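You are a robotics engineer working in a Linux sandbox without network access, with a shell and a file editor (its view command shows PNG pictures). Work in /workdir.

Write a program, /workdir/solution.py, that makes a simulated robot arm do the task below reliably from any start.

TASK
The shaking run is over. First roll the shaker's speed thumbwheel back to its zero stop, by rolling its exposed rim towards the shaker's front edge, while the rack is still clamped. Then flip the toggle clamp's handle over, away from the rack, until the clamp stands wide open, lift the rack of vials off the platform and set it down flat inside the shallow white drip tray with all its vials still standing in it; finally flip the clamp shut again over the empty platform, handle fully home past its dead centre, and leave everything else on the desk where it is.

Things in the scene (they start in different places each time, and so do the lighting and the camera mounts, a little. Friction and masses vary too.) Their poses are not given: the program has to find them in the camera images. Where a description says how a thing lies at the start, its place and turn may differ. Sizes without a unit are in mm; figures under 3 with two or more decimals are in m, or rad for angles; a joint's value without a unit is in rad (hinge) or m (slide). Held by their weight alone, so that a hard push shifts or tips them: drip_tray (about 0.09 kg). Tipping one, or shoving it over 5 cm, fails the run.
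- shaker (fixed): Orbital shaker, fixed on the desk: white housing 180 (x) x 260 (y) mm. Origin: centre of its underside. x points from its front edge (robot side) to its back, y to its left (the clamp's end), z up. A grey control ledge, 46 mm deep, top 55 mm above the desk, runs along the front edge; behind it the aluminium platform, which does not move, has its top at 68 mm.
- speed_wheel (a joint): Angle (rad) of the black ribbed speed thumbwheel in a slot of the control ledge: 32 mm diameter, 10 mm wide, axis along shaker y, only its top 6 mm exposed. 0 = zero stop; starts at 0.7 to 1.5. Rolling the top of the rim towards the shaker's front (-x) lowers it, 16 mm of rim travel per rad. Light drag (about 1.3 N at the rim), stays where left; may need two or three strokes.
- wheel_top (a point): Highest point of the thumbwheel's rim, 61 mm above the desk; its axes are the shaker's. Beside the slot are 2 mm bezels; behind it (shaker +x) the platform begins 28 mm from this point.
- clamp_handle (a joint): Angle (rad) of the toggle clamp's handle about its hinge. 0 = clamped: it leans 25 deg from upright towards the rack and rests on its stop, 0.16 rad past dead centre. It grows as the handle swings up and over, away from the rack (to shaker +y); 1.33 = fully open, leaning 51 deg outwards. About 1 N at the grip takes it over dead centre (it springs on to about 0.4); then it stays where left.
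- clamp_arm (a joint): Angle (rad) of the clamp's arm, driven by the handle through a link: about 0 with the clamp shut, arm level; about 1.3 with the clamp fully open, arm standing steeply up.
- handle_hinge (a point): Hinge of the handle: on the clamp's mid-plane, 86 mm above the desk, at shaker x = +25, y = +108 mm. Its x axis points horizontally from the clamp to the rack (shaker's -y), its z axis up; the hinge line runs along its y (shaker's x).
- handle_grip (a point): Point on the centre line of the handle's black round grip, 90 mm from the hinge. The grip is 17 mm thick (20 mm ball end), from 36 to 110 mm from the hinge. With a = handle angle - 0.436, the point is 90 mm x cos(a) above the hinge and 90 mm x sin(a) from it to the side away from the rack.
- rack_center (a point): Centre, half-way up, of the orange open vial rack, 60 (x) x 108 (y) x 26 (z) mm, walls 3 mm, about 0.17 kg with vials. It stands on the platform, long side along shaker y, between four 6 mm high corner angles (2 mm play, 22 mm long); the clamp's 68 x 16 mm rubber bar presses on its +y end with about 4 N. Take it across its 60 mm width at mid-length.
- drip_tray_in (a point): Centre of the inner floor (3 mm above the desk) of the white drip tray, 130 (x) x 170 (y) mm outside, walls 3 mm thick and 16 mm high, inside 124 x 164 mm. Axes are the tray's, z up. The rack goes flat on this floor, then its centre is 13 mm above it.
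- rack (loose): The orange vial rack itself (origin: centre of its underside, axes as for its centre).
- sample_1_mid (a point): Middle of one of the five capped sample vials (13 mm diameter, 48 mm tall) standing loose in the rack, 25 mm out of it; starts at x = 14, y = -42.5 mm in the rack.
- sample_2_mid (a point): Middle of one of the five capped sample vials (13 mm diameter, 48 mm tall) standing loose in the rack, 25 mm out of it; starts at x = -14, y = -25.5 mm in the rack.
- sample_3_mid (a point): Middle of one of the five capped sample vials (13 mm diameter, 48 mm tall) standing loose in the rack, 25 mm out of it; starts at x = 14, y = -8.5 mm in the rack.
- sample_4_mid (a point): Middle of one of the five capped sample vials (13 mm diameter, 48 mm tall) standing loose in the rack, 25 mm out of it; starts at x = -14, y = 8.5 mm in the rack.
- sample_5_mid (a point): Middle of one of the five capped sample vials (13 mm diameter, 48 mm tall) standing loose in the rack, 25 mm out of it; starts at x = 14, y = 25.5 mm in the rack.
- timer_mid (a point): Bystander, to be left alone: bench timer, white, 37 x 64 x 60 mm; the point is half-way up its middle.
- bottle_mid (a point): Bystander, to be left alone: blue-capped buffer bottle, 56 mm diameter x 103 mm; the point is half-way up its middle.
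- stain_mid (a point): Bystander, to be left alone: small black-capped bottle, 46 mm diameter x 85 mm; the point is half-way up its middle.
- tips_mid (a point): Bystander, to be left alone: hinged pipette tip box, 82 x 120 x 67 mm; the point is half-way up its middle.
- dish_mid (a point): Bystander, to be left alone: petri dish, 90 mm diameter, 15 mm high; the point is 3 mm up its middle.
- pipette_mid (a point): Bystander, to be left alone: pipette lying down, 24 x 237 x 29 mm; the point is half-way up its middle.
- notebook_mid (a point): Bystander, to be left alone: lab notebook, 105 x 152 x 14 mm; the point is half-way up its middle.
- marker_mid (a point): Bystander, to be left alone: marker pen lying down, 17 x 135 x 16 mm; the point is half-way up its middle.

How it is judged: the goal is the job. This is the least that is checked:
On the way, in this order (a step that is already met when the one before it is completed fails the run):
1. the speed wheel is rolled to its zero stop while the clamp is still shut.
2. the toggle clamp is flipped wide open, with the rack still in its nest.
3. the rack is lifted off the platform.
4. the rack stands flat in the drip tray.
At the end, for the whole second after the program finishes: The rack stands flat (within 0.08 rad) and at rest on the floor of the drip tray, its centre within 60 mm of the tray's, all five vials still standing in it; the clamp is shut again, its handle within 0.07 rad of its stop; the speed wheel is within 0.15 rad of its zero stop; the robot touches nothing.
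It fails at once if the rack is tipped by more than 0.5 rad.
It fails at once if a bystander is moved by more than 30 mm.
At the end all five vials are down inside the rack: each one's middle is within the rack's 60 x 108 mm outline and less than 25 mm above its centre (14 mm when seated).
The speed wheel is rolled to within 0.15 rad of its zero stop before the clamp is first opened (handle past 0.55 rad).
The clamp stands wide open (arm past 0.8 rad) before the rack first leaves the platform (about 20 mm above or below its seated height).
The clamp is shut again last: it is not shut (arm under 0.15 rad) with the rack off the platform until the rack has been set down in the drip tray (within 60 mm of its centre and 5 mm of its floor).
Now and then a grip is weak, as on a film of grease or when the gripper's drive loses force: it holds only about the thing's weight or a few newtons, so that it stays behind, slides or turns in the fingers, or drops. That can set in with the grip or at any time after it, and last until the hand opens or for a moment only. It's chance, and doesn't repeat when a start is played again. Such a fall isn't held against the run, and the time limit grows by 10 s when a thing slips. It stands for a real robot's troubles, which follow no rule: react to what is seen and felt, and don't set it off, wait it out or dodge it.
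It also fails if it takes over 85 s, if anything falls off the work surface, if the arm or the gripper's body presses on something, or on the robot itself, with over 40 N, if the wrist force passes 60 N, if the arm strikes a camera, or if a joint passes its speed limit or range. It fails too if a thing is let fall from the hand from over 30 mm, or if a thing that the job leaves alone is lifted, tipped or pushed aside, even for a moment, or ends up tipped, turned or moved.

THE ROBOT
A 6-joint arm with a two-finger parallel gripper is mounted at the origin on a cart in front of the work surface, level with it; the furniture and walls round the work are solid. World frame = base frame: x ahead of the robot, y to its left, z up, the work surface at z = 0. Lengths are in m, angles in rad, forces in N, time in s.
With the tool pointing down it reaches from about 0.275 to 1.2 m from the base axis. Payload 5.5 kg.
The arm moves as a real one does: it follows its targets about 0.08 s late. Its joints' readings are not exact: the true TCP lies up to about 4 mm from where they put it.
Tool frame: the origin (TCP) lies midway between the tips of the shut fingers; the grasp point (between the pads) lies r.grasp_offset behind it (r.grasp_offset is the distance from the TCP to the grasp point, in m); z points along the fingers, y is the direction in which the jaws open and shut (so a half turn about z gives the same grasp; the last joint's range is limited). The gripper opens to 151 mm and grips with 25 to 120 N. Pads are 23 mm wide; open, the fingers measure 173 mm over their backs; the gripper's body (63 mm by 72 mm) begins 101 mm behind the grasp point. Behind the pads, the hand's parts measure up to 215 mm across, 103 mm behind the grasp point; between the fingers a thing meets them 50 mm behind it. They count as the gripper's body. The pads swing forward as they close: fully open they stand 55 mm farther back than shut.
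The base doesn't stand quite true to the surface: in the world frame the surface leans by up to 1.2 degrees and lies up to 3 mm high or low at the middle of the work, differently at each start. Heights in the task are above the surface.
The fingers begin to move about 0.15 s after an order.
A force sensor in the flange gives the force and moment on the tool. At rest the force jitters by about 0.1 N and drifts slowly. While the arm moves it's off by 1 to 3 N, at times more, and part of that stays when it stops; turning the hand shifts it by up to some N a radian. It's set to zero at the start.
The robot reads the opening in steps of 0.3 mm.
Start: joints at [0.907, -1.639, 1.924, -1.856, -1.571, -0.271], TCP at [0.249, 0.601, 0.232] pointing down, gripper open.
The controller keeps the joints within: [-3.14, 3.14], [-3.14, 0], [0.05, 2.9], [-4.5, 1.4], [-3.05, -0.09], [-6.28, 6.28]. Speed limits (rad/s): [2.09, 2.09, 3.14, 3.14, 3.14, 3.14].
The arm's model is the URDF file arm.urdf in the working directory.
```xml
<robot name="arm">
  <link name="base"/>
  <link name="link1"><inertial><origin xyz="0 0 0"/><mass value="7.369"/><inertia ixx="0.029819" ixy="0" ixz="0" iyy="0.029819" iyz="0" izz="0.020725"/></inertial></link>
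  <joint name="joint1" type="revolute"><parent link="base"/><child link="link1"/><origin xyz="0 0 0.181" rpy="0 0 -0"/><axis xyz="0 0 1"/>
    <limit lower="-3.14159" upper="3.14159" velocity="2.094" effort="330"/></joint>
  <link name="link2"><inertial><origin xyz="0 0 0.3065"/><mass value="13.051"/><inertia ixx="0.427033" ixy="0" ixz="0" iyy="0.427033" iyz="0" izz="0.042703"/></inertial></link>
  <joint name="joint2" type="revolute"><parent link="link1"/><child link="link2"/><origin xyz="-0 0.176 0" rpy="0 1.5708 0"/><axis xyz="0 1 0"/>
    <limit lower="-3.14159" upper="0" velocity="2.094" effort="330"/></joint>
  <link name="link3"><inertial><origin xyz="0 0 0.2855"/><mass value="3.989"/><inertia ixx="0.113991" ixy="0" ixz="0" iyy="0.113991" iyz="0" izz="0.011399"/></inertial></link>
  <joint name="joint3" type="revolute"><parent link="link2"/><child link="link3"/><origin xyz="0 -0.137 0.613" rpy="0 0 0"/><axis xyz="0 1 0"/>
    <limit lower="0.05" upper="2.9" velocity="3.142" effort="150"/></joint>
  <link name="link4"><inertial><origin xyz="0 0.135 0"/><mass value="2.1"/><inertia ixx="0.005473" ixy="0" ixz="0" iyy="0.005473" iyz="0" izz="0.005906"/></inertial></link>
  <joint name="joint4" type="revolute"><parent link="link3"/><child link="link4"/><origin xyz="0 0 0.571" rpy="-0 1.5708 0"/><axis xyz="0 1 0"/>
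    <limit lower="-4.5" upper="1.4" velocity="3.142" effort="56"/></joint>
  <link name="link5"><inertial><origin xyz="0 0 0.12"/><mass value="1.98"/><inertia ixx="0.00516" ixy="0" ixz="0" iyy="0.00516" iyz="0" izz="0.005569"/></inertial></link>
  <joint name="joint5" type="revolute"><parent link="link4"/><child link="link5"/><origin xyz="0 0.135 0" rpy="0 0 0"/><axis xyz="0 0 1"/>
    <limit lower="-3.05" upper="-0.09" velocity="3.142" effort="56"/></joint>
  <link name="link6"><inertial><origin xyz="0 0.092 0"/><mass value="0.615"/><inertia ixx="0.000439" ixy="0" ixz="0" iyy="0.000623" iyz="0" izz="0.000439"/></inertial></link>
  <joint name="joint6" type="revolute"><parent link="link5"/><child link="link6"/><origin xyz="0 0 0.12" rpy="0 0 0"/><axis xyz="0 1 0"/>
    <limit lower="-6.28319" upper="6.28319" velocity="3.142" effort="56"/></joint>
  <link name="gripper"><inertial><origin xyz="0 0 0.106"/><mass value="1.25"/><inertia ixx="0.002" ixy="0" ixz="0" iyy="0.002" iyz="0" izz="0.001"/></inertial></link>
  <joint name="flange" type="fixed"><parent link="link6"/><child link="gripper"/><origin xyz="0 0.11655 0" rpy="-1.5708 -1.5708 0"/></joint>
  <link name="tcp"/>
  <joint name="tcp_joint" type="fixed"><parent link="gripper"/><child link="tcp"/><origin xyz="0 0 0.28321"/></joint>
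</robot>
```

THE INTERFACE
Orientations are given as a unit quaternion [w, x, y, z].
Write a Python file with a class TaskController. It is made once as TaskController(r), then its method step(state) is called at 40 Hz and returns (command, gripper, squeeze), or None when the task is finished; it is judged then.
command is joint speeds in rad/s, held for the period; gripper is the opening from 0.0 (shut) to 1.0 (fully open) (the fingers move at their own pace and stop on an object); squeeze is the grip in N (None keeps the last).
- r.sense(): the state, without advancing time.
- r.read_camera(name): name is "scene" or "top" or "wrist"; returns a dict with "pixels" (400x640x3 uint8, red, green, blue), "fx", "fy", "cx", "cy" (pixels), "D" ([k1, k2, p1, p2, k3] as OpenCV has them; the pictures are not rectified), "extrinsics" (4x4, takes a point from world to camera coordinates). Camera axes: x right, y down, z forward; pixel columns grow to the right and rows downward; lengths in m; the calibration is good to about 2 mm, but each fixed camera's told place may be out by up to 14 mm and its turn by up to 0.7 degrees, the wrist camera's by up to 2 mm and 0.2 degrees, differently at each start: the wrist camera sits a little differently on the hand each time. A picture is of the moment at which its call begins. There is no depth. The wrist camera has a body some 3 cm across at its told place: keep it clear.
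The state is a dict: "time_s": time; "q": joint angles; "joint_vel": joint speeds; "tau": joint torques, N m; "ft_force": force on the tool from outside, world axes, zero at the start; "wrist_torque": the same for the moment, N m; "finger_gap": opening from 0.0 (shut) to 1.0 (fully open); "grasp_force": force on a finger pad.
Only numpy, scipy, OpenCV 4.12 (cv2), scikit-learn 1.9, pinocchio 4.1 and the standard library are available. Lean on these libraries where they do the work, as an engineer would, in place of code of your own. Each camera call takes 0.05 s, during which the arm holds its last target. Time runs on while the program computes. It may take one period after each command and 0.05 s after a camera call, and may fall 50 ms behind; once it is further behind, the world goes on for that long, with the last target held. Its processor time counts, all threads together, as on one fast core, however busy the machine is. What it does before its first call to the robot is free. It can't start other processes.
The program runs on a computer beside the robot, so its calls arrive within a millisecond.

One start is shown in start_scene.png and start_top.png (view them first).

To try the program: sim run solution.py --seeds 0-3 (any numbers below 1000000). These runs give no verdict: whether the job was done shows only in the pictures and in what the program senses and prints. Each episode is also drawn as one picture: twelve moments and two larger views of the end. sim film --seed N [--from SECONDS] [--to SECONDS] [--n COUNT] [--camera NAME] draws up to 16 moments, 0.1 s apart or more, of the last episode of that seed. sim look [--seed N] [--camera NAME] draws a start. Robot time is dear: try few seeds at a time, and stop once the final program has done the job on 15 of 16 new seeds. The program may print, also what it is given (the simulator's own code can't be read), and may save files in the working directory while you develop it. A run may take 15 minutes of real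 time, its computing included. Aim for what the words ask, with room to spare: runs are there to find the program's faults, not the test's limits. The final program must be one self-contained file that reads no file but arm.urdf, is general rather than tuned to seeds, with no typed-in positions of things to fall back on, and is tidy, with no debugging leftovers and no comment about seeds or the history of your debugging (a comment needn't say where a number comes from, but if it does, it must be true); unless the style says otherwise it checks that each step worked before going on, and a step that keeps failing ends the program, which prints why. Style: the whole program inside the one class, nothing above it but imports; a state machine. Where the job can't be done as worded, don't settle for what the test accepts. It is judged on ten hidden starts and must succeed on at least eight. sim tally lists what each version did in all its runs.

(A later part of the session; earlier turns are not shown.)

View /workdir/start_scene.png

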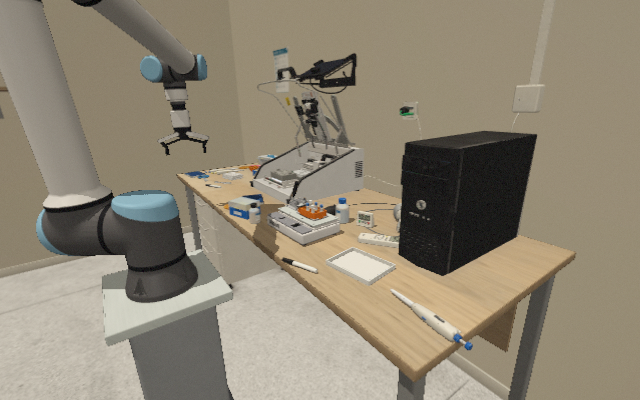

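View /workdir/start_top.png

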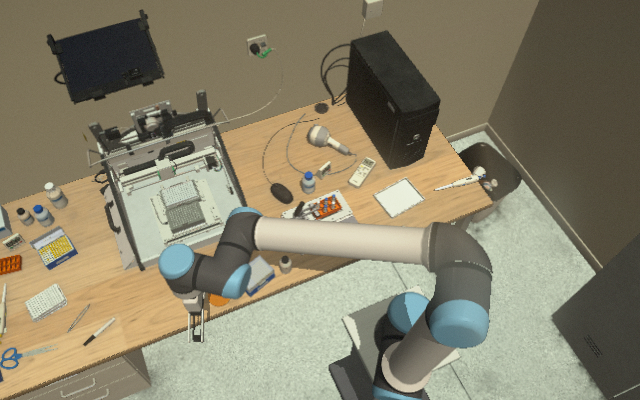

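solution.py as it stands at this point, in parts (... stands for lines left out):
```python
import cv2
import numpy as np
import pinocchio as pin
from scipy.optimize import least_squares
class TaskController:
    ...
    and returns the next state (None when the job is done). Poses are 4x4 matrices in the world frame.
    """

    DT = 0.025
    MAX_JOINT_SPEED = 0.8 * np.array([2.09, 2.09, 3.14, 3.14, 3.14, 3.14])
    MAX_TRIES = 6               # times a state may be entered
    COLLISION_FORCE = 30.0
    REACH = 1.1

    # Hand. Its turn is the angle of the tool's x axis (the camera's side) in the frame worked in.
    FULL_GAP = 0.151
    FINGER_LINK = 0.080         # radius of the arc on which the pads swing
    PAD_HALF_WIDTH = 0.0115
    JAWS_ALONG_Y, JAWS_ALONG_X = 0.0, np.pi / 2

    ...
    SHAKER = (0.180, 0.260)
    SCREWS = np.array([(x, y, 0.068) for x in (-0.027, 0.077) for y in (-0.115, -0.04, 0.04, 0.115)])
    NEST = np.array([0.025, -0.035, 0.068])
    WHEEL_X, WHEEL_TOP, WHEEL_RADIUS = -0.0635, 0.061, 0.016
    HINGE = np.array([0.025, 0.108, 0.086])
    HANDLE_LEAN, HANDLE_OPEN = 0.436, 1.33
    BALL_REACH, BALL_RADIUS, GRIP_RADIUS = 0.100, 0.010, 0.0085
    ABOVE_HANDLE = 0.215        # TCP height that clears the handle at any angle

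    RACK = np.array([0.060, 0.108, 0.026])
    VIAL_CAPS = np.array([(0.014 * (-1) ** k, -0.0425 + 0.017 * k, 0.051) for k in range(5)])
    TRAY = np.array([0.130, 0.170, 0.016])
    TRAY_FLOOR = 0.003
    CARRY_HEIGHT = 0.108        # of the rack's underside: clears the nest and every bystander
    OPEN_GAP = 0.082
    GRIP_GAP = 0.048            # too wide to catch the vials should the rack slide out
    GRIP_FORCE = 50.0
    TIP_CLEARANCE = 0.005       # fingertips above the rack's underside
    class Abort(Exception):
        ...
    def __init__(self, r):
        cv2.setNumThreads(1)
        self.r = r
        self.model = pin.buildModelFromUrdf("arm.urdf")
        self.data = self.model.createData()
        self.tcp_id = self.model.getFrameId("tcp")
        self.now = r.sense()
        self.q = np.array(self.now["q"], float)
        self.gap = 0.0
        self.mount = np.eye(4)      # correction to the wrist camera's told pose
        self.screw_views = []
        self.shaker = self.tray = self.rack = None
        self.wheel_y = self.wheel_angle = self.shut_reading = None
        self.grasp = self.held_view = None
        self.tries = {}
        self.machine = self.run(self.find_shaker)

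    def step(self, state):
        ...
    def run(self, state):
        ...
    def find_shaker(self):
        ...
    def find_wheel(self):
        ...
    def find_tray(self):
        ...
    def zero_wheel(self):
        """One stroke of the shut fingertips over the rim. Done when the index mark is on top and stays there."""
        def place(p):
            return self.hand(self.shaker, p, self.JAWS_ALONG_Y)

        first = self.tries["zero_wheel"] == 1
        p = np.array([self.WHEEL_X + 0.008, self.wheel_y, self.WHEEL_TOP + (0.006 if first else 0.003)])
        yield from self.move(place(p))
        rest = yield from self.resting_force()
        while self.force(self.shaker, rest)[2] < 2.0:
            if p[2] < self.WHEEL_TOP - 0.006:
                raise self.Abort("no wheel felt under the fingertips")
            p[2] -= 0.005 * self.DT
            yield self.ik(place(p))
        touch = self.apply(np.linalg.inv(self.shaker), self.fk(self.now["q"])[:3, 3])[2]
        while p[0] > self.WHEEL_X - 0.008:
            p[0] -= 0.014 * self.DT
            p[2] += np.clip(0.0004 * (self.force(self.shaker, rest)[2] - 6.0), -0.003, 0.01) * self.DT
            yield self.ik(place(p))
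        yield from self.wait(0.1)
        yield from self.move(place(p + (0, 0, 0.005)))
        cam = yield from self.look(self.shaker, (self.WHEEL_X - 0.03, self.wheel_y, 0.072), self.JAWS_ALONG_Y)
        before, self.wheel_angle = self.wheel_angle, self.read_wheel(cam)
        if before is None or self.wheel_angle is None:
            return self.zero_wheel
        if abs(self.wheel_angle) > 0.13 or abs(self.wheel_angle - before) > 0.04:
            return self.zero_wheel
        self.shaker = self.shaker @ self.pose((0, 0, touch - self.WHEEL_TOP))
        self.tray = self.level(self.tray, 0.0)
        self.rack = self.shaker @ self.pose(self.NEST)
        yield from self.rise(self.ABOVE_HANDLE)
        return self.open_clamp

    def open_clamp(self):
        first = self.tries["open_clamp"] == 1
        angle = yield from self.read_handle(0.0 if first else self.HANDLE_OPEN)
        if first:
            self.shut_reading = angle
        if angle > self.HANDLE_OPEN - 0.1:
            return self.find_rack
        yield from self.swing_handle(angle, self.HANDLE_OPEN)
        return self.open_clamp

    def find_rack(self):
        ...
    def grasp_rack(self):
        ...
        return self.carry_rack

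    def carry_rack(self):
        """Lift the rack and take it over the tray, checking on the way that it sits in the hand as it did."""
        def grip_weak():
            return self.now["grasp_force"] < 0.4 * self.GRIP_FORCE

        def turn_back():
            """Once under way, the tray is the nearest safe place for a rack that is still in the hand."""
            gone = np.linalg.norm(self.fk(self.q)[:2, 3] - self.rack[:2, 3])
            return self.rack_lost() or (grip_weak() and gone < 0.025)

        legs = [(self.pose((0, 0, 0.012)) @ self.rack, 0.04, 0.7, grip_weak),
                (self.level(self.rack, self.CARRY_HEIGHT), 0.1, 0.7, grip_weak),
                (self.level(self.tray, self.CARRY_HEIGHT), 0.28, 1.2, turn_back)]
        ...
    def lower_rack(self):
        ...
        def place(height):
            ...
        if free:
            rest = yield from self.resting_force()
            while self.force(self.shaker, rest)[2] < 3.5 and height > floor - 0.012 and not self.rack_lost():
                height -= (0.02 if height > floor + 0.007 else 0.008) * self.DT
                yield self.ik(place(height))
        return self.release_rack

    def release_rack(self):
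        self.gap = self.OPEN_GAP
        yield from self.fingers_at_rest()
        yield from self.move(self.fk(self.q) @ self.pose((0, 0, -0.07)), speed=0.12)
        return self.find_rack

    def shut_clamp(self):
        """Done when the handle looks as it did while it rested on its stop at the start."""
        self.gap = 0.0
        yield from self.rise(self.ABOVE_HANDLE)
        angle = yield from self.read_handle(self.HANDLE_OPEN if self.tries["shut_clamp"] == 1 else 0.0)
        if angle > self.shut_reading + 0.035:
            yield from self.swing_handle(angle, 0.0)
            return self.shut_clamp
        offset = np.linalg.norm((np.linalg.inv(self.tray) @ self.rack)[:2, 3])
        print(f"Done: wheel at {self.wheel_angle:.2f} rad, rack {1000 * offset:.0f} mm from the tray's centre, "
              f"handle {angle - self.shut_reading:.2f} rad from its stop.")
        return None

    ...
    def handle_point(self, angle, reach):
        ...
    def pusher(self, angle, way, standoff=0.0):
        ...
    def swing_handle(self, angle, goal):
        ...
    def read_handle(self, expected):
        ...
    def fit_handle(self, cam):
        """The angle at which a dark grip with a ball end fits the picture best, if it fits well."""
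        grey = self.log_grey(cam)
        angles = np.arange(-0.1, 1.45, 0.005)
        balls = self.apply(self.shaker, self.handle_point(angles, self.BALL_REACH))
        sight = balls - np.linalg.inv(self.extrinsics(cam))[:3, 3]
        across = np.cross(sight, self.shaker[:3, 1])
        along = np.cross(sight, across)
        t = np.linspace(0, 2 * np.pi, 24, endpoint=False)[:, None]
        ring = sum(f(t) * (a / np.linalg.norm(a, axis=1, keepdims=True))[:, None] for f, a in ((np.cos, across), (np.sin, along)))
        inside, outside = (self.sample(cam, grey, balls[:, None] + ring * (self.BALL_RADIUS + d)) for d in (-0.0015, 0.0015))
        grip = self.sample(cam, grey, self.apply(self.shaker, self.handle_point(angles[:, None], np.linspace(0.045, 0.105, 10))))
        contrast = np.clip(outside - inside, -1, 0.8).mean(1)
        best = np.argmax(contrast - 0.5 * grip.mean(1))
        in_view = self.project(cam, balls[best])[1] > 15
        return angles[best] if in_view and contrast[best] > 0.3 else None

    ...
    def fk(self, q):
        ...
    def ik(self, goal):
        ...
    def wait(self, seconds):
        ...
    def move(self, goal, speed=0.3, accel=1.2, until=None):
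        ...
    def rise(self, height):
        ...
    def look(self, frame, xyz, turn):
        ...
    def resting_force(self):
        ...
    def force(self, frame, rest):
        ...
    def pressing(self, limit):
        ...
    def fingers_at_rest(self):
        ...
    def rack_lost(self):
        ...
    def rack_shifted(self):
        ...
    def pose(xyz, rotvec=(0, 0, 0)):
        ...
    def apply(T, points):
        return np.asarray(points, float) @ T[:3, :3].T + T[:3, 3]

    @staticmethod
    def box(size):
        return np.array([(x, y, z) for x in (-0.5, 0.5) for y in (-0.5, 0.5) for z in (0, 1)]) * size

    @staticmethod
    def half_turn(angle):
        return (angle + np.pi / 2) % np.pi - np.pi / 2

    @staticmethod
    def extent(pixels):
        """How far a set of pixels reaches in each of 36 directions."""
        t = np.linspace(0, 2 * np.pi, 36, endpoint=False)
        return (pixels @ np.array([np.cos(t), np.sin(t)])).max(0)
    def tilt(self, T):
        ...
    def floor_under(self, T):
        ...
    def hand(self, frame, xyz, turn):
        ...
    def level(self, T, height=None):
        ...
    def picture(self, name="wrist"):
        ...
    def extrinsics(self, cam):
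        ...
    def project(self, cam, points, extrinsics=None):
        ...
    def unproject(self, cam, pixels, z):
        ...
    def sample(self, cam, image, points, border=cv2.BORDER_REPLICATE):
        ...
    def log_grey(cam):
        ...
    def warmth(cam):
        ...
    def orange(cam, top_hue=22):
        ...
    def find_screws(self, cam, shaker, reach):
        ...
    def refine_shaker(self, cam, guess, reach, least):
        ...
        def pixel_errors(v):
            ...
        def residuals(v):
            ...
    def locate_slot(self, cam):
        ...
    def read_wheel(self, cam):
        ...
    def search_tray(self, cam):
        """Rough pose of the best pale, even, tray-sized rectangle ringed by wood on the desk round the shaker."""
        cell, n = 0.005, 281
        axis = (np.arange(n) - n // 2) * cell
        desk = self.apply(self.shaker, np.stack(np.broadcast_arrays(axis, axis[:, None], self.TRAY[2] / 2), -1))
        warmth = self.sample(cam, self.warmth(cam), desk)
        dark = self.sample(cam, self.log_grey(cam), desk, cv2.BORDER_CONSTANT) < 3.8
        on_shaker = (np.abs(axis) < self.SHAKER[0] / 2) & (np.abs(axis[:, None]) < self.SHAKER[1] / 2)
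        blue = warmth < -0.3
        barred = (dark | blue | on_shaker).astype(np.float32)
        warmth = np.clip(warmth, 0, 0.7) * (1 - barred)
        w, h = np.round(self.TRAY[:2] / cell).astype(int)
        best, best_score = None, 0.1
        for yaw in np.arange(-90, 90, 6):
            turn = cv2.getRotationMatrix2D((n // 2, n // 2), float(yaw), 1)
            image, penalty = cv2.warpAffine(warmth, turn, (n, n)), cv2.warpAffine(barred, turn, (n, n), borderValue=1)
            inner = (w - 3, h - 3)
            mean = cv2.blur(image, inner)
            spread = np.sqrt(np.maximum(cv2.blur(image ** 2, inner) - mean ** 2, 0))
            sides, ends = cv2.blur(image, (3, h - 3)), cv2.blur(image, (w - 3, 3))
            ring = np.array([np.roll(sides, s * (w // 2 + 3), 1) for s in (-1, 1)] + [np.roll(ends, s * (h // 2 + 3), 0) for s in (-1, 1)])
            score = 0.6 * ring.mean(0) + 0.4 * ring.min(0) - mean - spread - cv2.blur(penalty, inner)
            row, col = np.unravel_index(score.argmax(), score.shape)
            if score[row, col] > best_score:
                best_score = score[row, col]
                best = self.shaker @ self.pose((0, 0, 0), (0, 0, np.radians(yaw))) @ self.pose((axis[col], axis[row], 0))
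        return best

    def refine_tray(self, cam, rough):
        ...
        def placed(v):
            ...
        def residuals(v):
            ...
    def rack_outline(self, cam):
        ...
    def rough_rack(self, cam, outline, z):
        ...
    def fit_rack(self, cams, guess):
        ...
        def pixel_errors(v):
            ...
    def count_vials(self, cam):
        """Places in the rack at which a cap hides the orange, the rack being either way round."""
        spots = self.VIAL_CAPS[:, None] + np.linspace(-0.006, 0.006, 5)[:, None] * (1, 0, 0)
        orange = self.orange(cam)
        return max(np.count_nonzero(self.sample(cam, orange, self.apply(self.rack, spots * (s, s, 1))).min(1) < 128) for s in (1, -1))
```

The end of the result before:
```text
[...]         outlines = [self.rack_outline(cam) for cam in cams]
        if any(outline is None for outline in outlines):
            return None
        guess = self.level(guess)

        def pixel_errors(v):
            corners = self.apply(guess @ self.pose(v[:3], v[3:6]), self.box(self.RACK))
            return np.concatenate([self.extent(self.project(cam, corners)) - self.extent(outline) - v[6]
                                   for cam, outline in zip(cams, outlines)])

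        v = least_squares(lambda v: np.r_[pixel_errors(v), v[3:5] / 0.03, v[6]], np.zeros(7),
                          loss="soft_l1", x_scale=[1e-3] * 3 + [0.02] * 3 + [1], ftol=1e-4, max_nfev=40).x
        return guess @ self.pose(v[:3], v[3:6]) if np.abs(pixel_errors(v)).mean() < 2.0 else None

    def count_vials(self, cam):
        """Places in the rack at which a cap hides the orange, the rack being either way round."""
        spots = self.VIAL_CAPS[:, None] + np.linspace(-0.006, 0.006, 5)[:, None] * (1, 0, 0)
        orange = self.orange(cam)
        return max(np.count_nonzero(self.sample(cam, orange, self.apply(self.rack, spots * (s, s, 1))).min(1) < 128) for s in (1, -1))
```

```bash
cd /workdir; python - <<'E'
s=open('solution.py').read()
def rep(a,b):
    global s
    assert a in s,a
    s=s.replace(a,b)
rep('''        across = np.cross(sight, self.shaker[:3, 1])
        along = np.cross(sight, across)
''','''        across = np.cross(sight, self.shaker[:3, 1])
        across, along = (a / np.linalg.norm(a, axis=1, keepdims=True) for a in (across, np.cross(sight, across)))
''')
rep('''sum(f(t) * (a / np.linalg.norm(a, axis=1, keepdims=True))[:, None] for f, a in ((np.cos, across), (np.sin, along)))''','''np.cos(t) * across[:, None] + np.sin(t) * along[:, None]''')
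rep('''        grip = self.sample(cam, grey, self.apply(self.shaker, self.handle_point(angles[:, None], np.linspace(0.045, 0.105, 10))))
''','''        centre_lines = self.handle_point(angles[:, None], np.linspace(0.045, 0.105, 10))
        grip = self.sample(cam, grey, self.apply(self.shaker, centre_lines))
''')
rep('''for s in (-1, 1)] + [np.roll(ends''','''for s in (-1, 1)]
                            + [np.roll(ends''')
rep('''        return max(np.count_nonzero(self.sample(cam, orange, self.apply(self.rack, spots * (s, s, 1))).min(1) < 128) for s in (1, -1))''','''        hidden = [self.sample(cam, orange, self.apply(self.rack, spots * (s, s, 1))).min(1) < 128 for s in (1, -1)]
        return max(map(np.count_nonzero, hidden))''')
rep("    REACH = 1.1\n","    REACH = 1.1                 # anything orange farther from the base is not the rack\n")
rep("    RACK = np.array","    # The rack, the tray and their handling.\n    RACK = np.array")
rep('''    def open_clamp(self):
''','''    def open_clamp(self):
        """Swing the handle outwards until the camera shows it at the end of its travel."""
''')
rep('''    def release_rack(self):
''','''    def release_rack(self):
        """Open the fingers and back straight out."""
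''')
rep('''        self.shaker = self.shaker @ self.pose((0, 0, touch - self.WHEEL_TOP))
''','''        self.shaker = self.shaker @ self.pose((0, 0, touch - self.WHEEL_TOP))  # height as felt
''')
rep('''        """Done when the handle looks as it did''','''        """Swing the handle home. Done when it looks as it did''')
rep('''        self.r = r
''','''        self.r = r
''')
rep('''        def turn_back():
            """Once under way, the tray is the nearest safe place for a rack that is still in the hand."""''','''        def give_up():
            """A weak grip ends the crossing only at its start: past that, the tray is the next safe place."""''')
rep("1.2, turn_back)","1.2, give_up)")
rep('''    def half_turn(angle):
''','''    def half_turn(angle):
        """The same axis direction, within a quarter turn of zero."""
''')
open('solution.py','w').write(s)
E
sed -n 292,400p solution.py; sim run solution.py --seeds 100-105
```

```text
        yield from self.rise(self.ABOVE_HANDLE)
        angle = yield from self.read_handle(self.HANDLE_OPEN if self.tries["shut_clamp"] == 1 else 0.0)
        if angle > self.shut_reading + 0.035:
            yield from self.swing_handle(angle, 0.0)
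            return self.shut_clamp
        offset = np.linalg.norm((np.linalg.inv(self.tray) @ self.rack)[:2, 3])
        print(f"Done: wheel at {self.wheel_angle:.2f} rad, rack {1000 * offset:.0f} mm from the tray's centre, "
              f"handle {angle - self.shut_reading:.2f} rad from its stop.")
        return None

    # ------------------------------------------------------------------ clamp handle

    def handle_point(self, angle, reach):
        """Point on the handle's centre line, in the shaker's frame."""
        lean = np.asarray(angle) - self.HANDLE_LEAN
        return self.HINGE + np.stack(np.broadcast_arrays(0.0, reach * np.sin(lean), reach * np.cos(lean)), -1)

    def pusher(self, angle, way, standoff=0.0):
        """Pose at which the side of the shut fingers touches the handle, to push it towards way * y.

        Where the handle leans steeply towards the fingers they start low and slide up its ball,
        so that friction helps to raise it instead of jamming it.
        """
        lean = way * (angle - self.HANDLE_LEAN)
        face = self.BALL_REACH * np.sin(lean) - self.BALL_RADIUS
        if lean < 0:
            height = self.BALL_REACH * np.cos(lean) - 0.011 + 0.008 * lean + 0.02 * min(lean + 0.45, 0.0)
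        else:
            reach = self.BALL_REACH - 0.011
            height = reach * np.cos(lean) + self.GRIP_RADIUS * np.sin(lean)
            face = min(face, reach * np.sin(lean) - self.GRIP_RADIUS * np.cos(lean))
        tip = self.HINGE + (0, way * (face - self.PAD_HALF_WIDTH - standoff), height)
        return self.hand(self.shaker, tip, self.JAWS_ALONG_X)

    def swing_handle(self, angle, goal):
        """Push the handle along its arc, creeping over the last part until its stop is felt."""
        way = np.sign(goal - angle)
        angle -= way * 0.05
        beside = self.pusher(angle, way, standoff=0.005)
        above = beside.copy()
        above[2, 3] = self.shaker[2, 3] + self.ABOVE_HANDLE
        yield from self.move(above)
        if (yield from self.move(beside, speed=0.1, until=self.pressing(8.0))):
            yield from self.move(self.pusher(angle, way), speed=0.02)
            rest = yield from self.resting_force()
            rate = 0.0
            while (left := way * (goal - angle)) > -0.08:
                if -way * self.force(self.shaker, rest)[1] > (5.0 if left < 0.1 else 15.0):
                    break
                rate = min(rate + 1.2 * self.DT, 0.7, 0.07 + 3.0 * max(left - 0.04, 0.0))
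                angle += way * rate * self.DT
                yield self.ik(self.pusher(angle, way))
            yield from self.wait(0.1)
            yield from self.move(self.pusher(angle, way, standoff=0.007) @ self.pose((0, 0, -0.003)))
        yield from self.rise(self.ABOVE_HANDLE)

    def read_handle(self, expected):
        """Look where the handle's ball is expected, and failing that at the other end of its travel."""
        for guess in (expected, self.HANDLE_OPEN - expected, self.HANDLE_OPEN / 2):
            ball_y = self.handle_point(guess, self.BALL_REACH)[1]
            cam = yield from self.look(self.shaker, (-0.025, ball_y - 0.055, self.ABOVE_HANDLE + 0.02), self.JAWS_ALONG_X)
            angle = self.fit_handle(cam)
            if angle is not None:
                return angle
        raise self.Abort("the clamp's handle cannot be made out")

    def fit_handle(self, cam):
        """The angle at which a dark grip with a ball end fits the picture best, if it fits well."""
        grey = self.log_grey(cam)
        angles = np.arange(-0.1, 1.45, 0.005)
        balls = self.apply(self.shaker, self.handle_point(angles, self.BALL_REACH))
        sight = balls - np.linalg.inv(self.extrinsics(cam))[:3, 3]
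        across = np.cross(sight, self.shaker[:3, 1])
        across, along = (a / np.linalg.norm(a, axis=1, keepdims=True) for a in (across, np.cross(sight, across)))
        t = np.linspace(0, 2 * np.pi, 24, endpoint=False)[:, None]
        ring = np.cos(t) * across[:, None] + np.sin(t) * along[:, None]
        inside, outside = (self.sample(cam, grey, balls[:, None] + ring * (self.BALL_RADIUS + d)) for d in (-0.0015, 0.0015))
        centre_lines = self.handle_point(angles[:, None], np.linspace(0.045, 0.105, 10))
        grip = self.sample(cam, grey, self.apply(self.shaker, centre_lines))
        contrast = np.clip(outside - inside, -1, 0.8).mean(1)
        best = np.argmax(contrast - 0.5 * grip.mean(1))
        in_view = self.project(cam, balls[best])[1] > 15
        return angles[best] if in_view and contrast[best] > 0.3 else None

    # ------------------------------------------------------------------ motion and feel

    def fk(self, q):
        pin.framesForwardKinematics(self.model, self.data, np.asarray(q))
        return self.data.oMf[self.tcp_id].homogeneous.copy()

    def ik(self, goal):
        q = self.q.copy()
        for _ in range(10):
            T = self.fk(q)
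            error = np.r_[goal[:3, 3] - T[:3, 3], pin.log3(goal[:3, :3] @ T[:3, :3].T)]
            if np.abs(error).max() < 1e-7:
                break
            J = pin.computeFrameJacobian(self.model, self.data, q, self.tcp_id, pin.LOCAL_WORLD_ALIGNED)
            q += np.linalg.solve(J, error)
        return q

    def wait(self, seconds):
        for _ in range(round(seconds / self.DT)):
            yield self.q

    def move(self, goal, speed=0.3, accel=1.2, until=None):
        """Straight minimum-jerk move at about the mean speed given. False if until() cut it short."""
        start, collided = self.fk(self.q), self.pressing(self.COLLISION_FORCE)
        shift = goal[:3, 3] - start[:3, 3]
seed 100: ran (55.4 s)
  peaks (forces smoothed over 0.04 s; joint_speed as a share of its limit): {'wrist_N': 11.67, 'joint_speed': 0.6}
  printed:
    Done: wheel at 0.01 rad, rack 0 mm from the tray's centre, handle 0.00 rad from its stop.
seed 101: ran (56.74 s, 0.07 s of it while the program computed)
  peaks (forces smoothed over 0.04 s; joint_speed as a share of its limit): {'wrist_N': 11.61, 'joint_speed': 0.61}
  printed:
    Done: wheel at 0.02 rad, rack 1 mm from the tray's centre, handle -0.01 rad from its stop.
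seed 102: ran (51.1 s, 0.05 s of it while the program computed)
  peaks (forces smoothed over 0.04 s; joint_speed as a share of its limit): {'wrist_N': 11.06, 'joint_speed': 0.62}
  printed:
    Done: wheel at 0.03 rad, rack 0 mm from the tray's centre, handle 0.00 rad from its stop.
seed 103: ran (55.48 s)
  peaks (forces smoothed over 0.04 s; joint_speed as a share of its limit): {'wrist_N': 10.55, 'joint_speed': 0.63}
  printed:
    Done: wheel at 0.03 rad, rack 0 mm from the tray's centre, handle -0.01 rad from its stop.
seed 104: ran (52.73 s)
  peaks (forces smoothed over 0.04 s; joint_speed as a share of its limit): {'wrist_N': 13.13, 'joint_speed': 0.62}
  printed:
    Done: wheel at -0.01 rad, rack 1 mm from the tray's centre, handle 0.01 rad from its stop.
seed 105: ran (55.83 s)
  peaks (forces smoothed over 0.04 s; joint_speed as a share of its limit): {'wrist_N': 11.71, 'joint_speed': 0.57}
  printed:
    Done: wheel at 0.03 rad, rack 0 mm from the tray's centre, handle 0.00 rad from its stop.
seed 100 drawn, picture: /workdir/pics/film_22_100.png
seed 101 drawn, picture: /workdir/pics/film_22_101.png
seed 102 drawn, picture: /workdir/pics/film_22_102.png
seed 103 drawn, picture: /workdir/pics/film_22_103.png
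seed 104 drawn, picture: /workdir/pics/film_22_104.png
seed 105 drawn, picture: /workdir/pics/film_22_105.png
6 run
```

```bash
cd /workdir; sim run solution.py --seeds 106-110; sim run solution.py --seeds 111-115
```

```text
seed 106: ran (53.48 s)
  peaks (forces smoothed over 0.04 s; joint_speed as a share of its limit): {'wrist_N': 10.97, 'joint_speed': 0.63}
  printed:
    Done: wheel at 0.04 rad, rack 0 mm from the tray's centre, handle 0.01 rad from its stop.
seed 107: ran (51.0 s)
  peaks (forces smoothed over 0.04 s; joint_speed as a share of its limit): {'wrist_N': 12.6, 'joint_speed': 0.63}
  printed:
    Done: wheel at 0.02 rad, rack 0 mm from the tray's centre, handle -0.02 rad from its stop.
seed 108: ran (55.78 s)
  peaks (forces smoothed over 0.04 s; joint_speed as a share of its limit): {'wrist_N': 10.33, 'joint_speed': 0.61}
  printed:
    Done: wheel at 0.02 rad, rack 1 mm from the tray's centre, handle -0.01 rad from its stop.
seed 109: ran (55.78 s)
  peaks (forces smoothed over 0.04 s; joint_speed as a share of its limit): {'wrist_N': 13.82, 'joint_speed': 0.63}
  printed:
    Done: wheel at 0.01 rad, rack 1 mm from the tray's centre, handle 0.01 rad from its stop.
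seed 110: ran (52.23 s)
  peaks (forces smoothed over 0.04 s; joint_speed as a share of its limit): {'wrist_N': 11.1, 'joint_speed': 0.63}
  printed:
    Done: wheel at 0.02 rad, rack 1 mm from the tray's centre, handle 0.01 rad from its stop.
seed 106 drawn, picture: /workdir/pics/film_27_106.png
seed 107 drawn, picture: /workdir/pics/film_27_107.png
seed 108 drawn, picture: /workdir/pics/film_27_108.png
seed 109 drawn, picture: /workdir/pics/film_27_109.png
seed 110 drawn, picture: /workdir/pics/film_27_110.png
5 run
seed 111: ran (55.48 s)
  peaks (forces smoothed over 0.04 s; joint_speed as a share of its limit): {'wrist_N': 10.59, 'joint_speed': 0.64}
  printed:
    Done: wheel at 0.02 rad, rack 0 mm from the tray's centre, handle -0.01 rad from its stop.
seed 112: ran (56.5 s)
  peaks (forces smoothed over 0.04 s; joint_speed as a share of its limit): {'wrist_N': 11.69, 'joint_speed': 0.62}
  printed:
    Done: wheel at 0.02 rad, rack 1 mm from the tray's centre, handle 0.02 rad from its stop.
seed 113: ran (56.08 s)
  peaks (forces smoothed over 0.04 s; joint_speed as a share of its limit): {'wrist_N': 12.05, 'joint_speed': 0.63}
  printed:
    Done: wheel at 0.04 rad, rack 1 mm from the tray's centre, handle 0.01 rad from its stop.
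seed 114: ran (54.6 s)
  peaks (forces smoothed over 0.04 s; joint_speed as a share of its limit): {'wrist_N': 11.19, 'joint_speed': 0.58}
  printed:
    Done: wheel at 0.03 rad, rack 0 mm from the tray's centre, handle 0.00 rad from its stop.
seed 115: ran (51.35 s)
  peaks (forces smoothed over 0.04 s; joint_speed as a share of its limit): {'wrist_N': 13.42, 'joint_speed': 0.61}
  printed:
    Done: wheel at 0.01 rad, rack 1 mm from the tray's centre, handle 0.01 rad from its stop.
seed 111 drawn, picture: /workdir/pics/film_32_111.png
seed 112 drawn, picture: /workdir/pics/film_32_112.png
seed 113 drawn, picture: /workdir/pics/film_32_113.png
seed 114 drawn, picture: /workdir/pics/film_32_114.png
seed 115 drawn, picture: /workdir/pics/film_32_115.png
5 run
```

```bash
cd /workdir; python -c "
import cv2,glob,numpy as np
F=[glob.glob(f'pics/film_*_{s}.png')[0] for s in range(100,116)];I=[]
for f in F:
    im=cv2.imread(f);I.append(np.hstack([cv2.resize(im[700:980,170:420],(215,240)),cv2.resize(im[790:1030,780:1060],(280,240))]))
cv2.imwrite('a.png',np.vstack([np.hstack(I[i:i+4]) for i in range(0,16,4)]))
"; sim tally; grep -n "DBG\|seed" solution.py
```

View /workdir/a.png

```text
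version 1, dev/p0.py: 1 runs, on seeds 1; peak wrist force 0 N, highest fall 0 mm, largest shift of a thing to be left alone 0 mm
version 2, dev/p1.py: 1 runs, on seeds 1; peak wrist force 4 N, highest fall 0 mm, largest shift of a thing to be left alone 0 mm
version 3, dev/t.py: 1 runs, on seeds 2; peak wrist force 7 N, highest fall 0 mm, largest shift of a thing to be left alone 0 mm
version 4, dev/t.py: 1 runs, on seeds 3; peak wrist force 22 N, highest fall 2 mm, largest shift of a thing to be left alone 0 mm
version 5, dev/t.py: 2 runs, on seeds 4-5; peak wrist force 12 N, highest fall 2 mm, largest shift of a thing to be left alone 0 mm
version 6, dev/t.py: 6 runs, on seeds 6-11; peak wrist force 14 N, highest fall 2 mm, largest shift of a thing to be left alone 0 mm
version 7, dev/t.py: 1 runs, on seeds 12; peak wrist force 16 N, highest fall 63 mm, largest shift of a thing to be left alone 0 mm
version 8, dev/t.py: 1 runs, on seeds 13; peak wrist force 12 N, highest fall 69 mm, largest shift of a thing to be left alone 0 mm
version 9, dev/t.py: 2 runs, on seeds 14-15; peak wrist force 13 N, highest fall 2 mm, largest shift of a thing to be left alone 0 mm
version 10, solution.py as it stands: 16 runs, on seeds 100-115; peak wrist force 14 N, highest fall 2 mm, largest shift of a thing to be left alone 0 mm
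```

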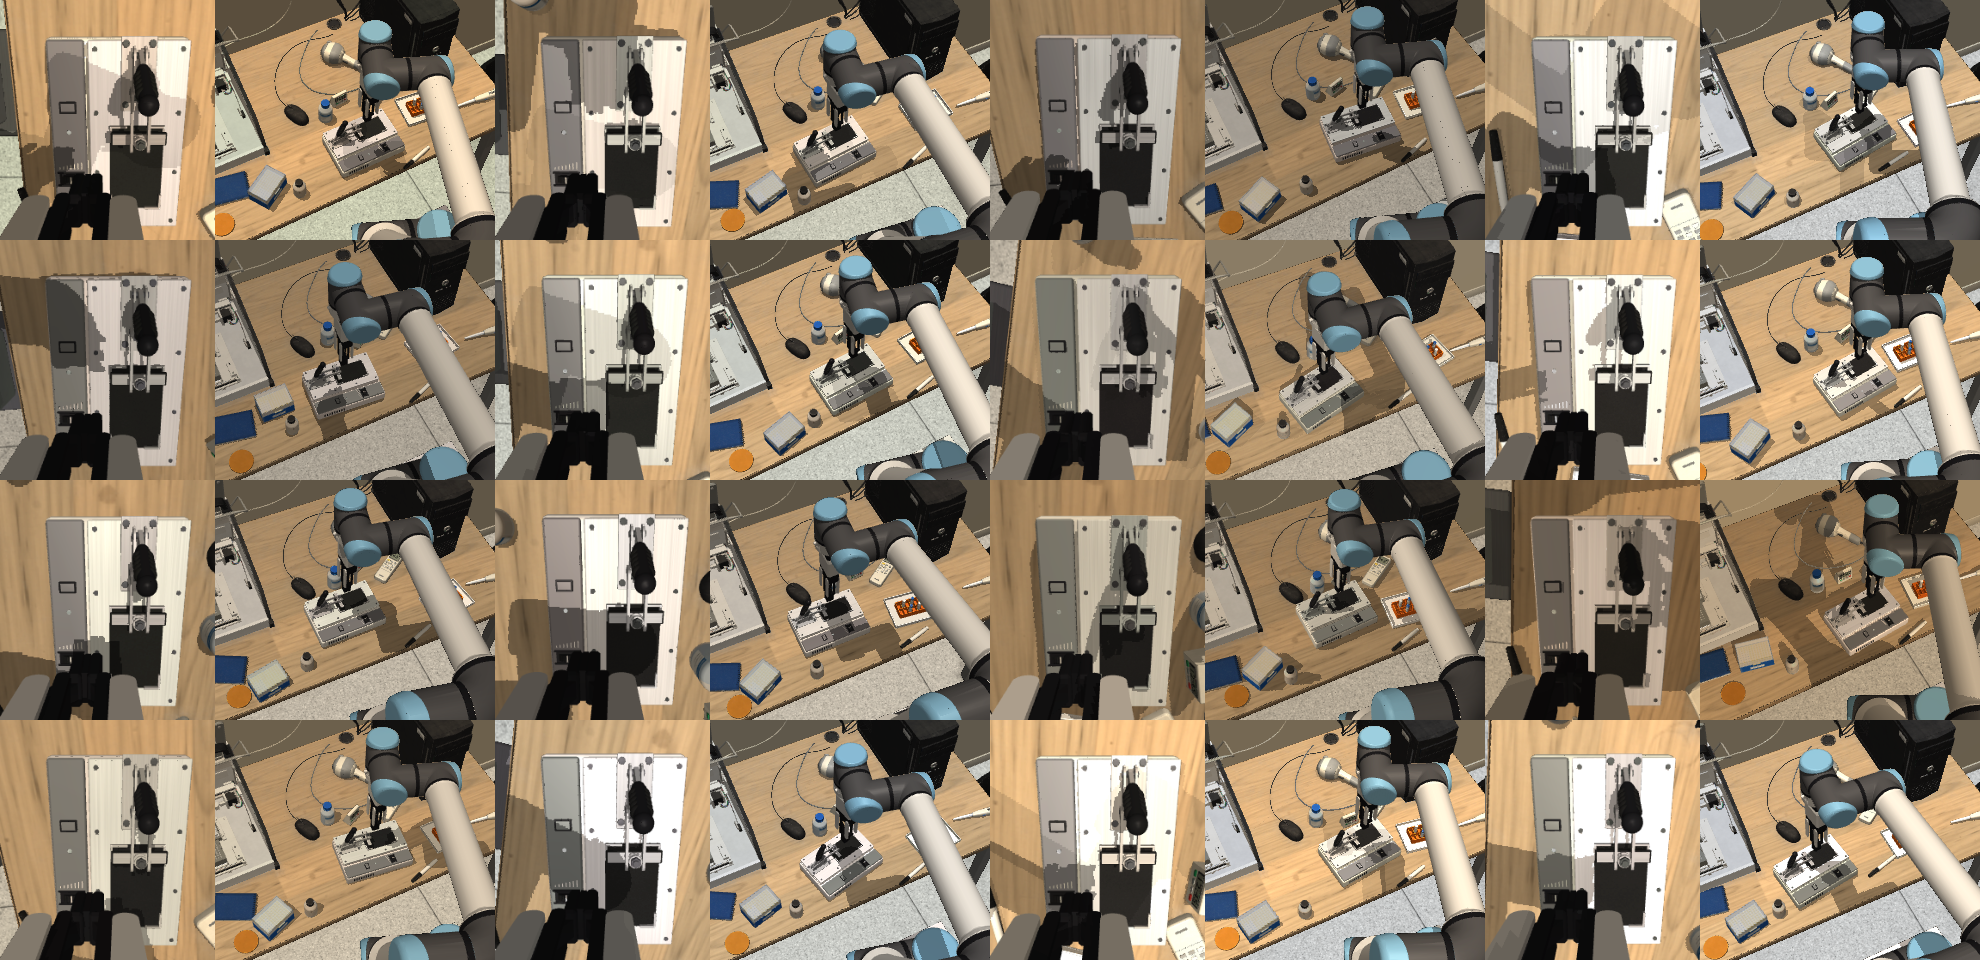

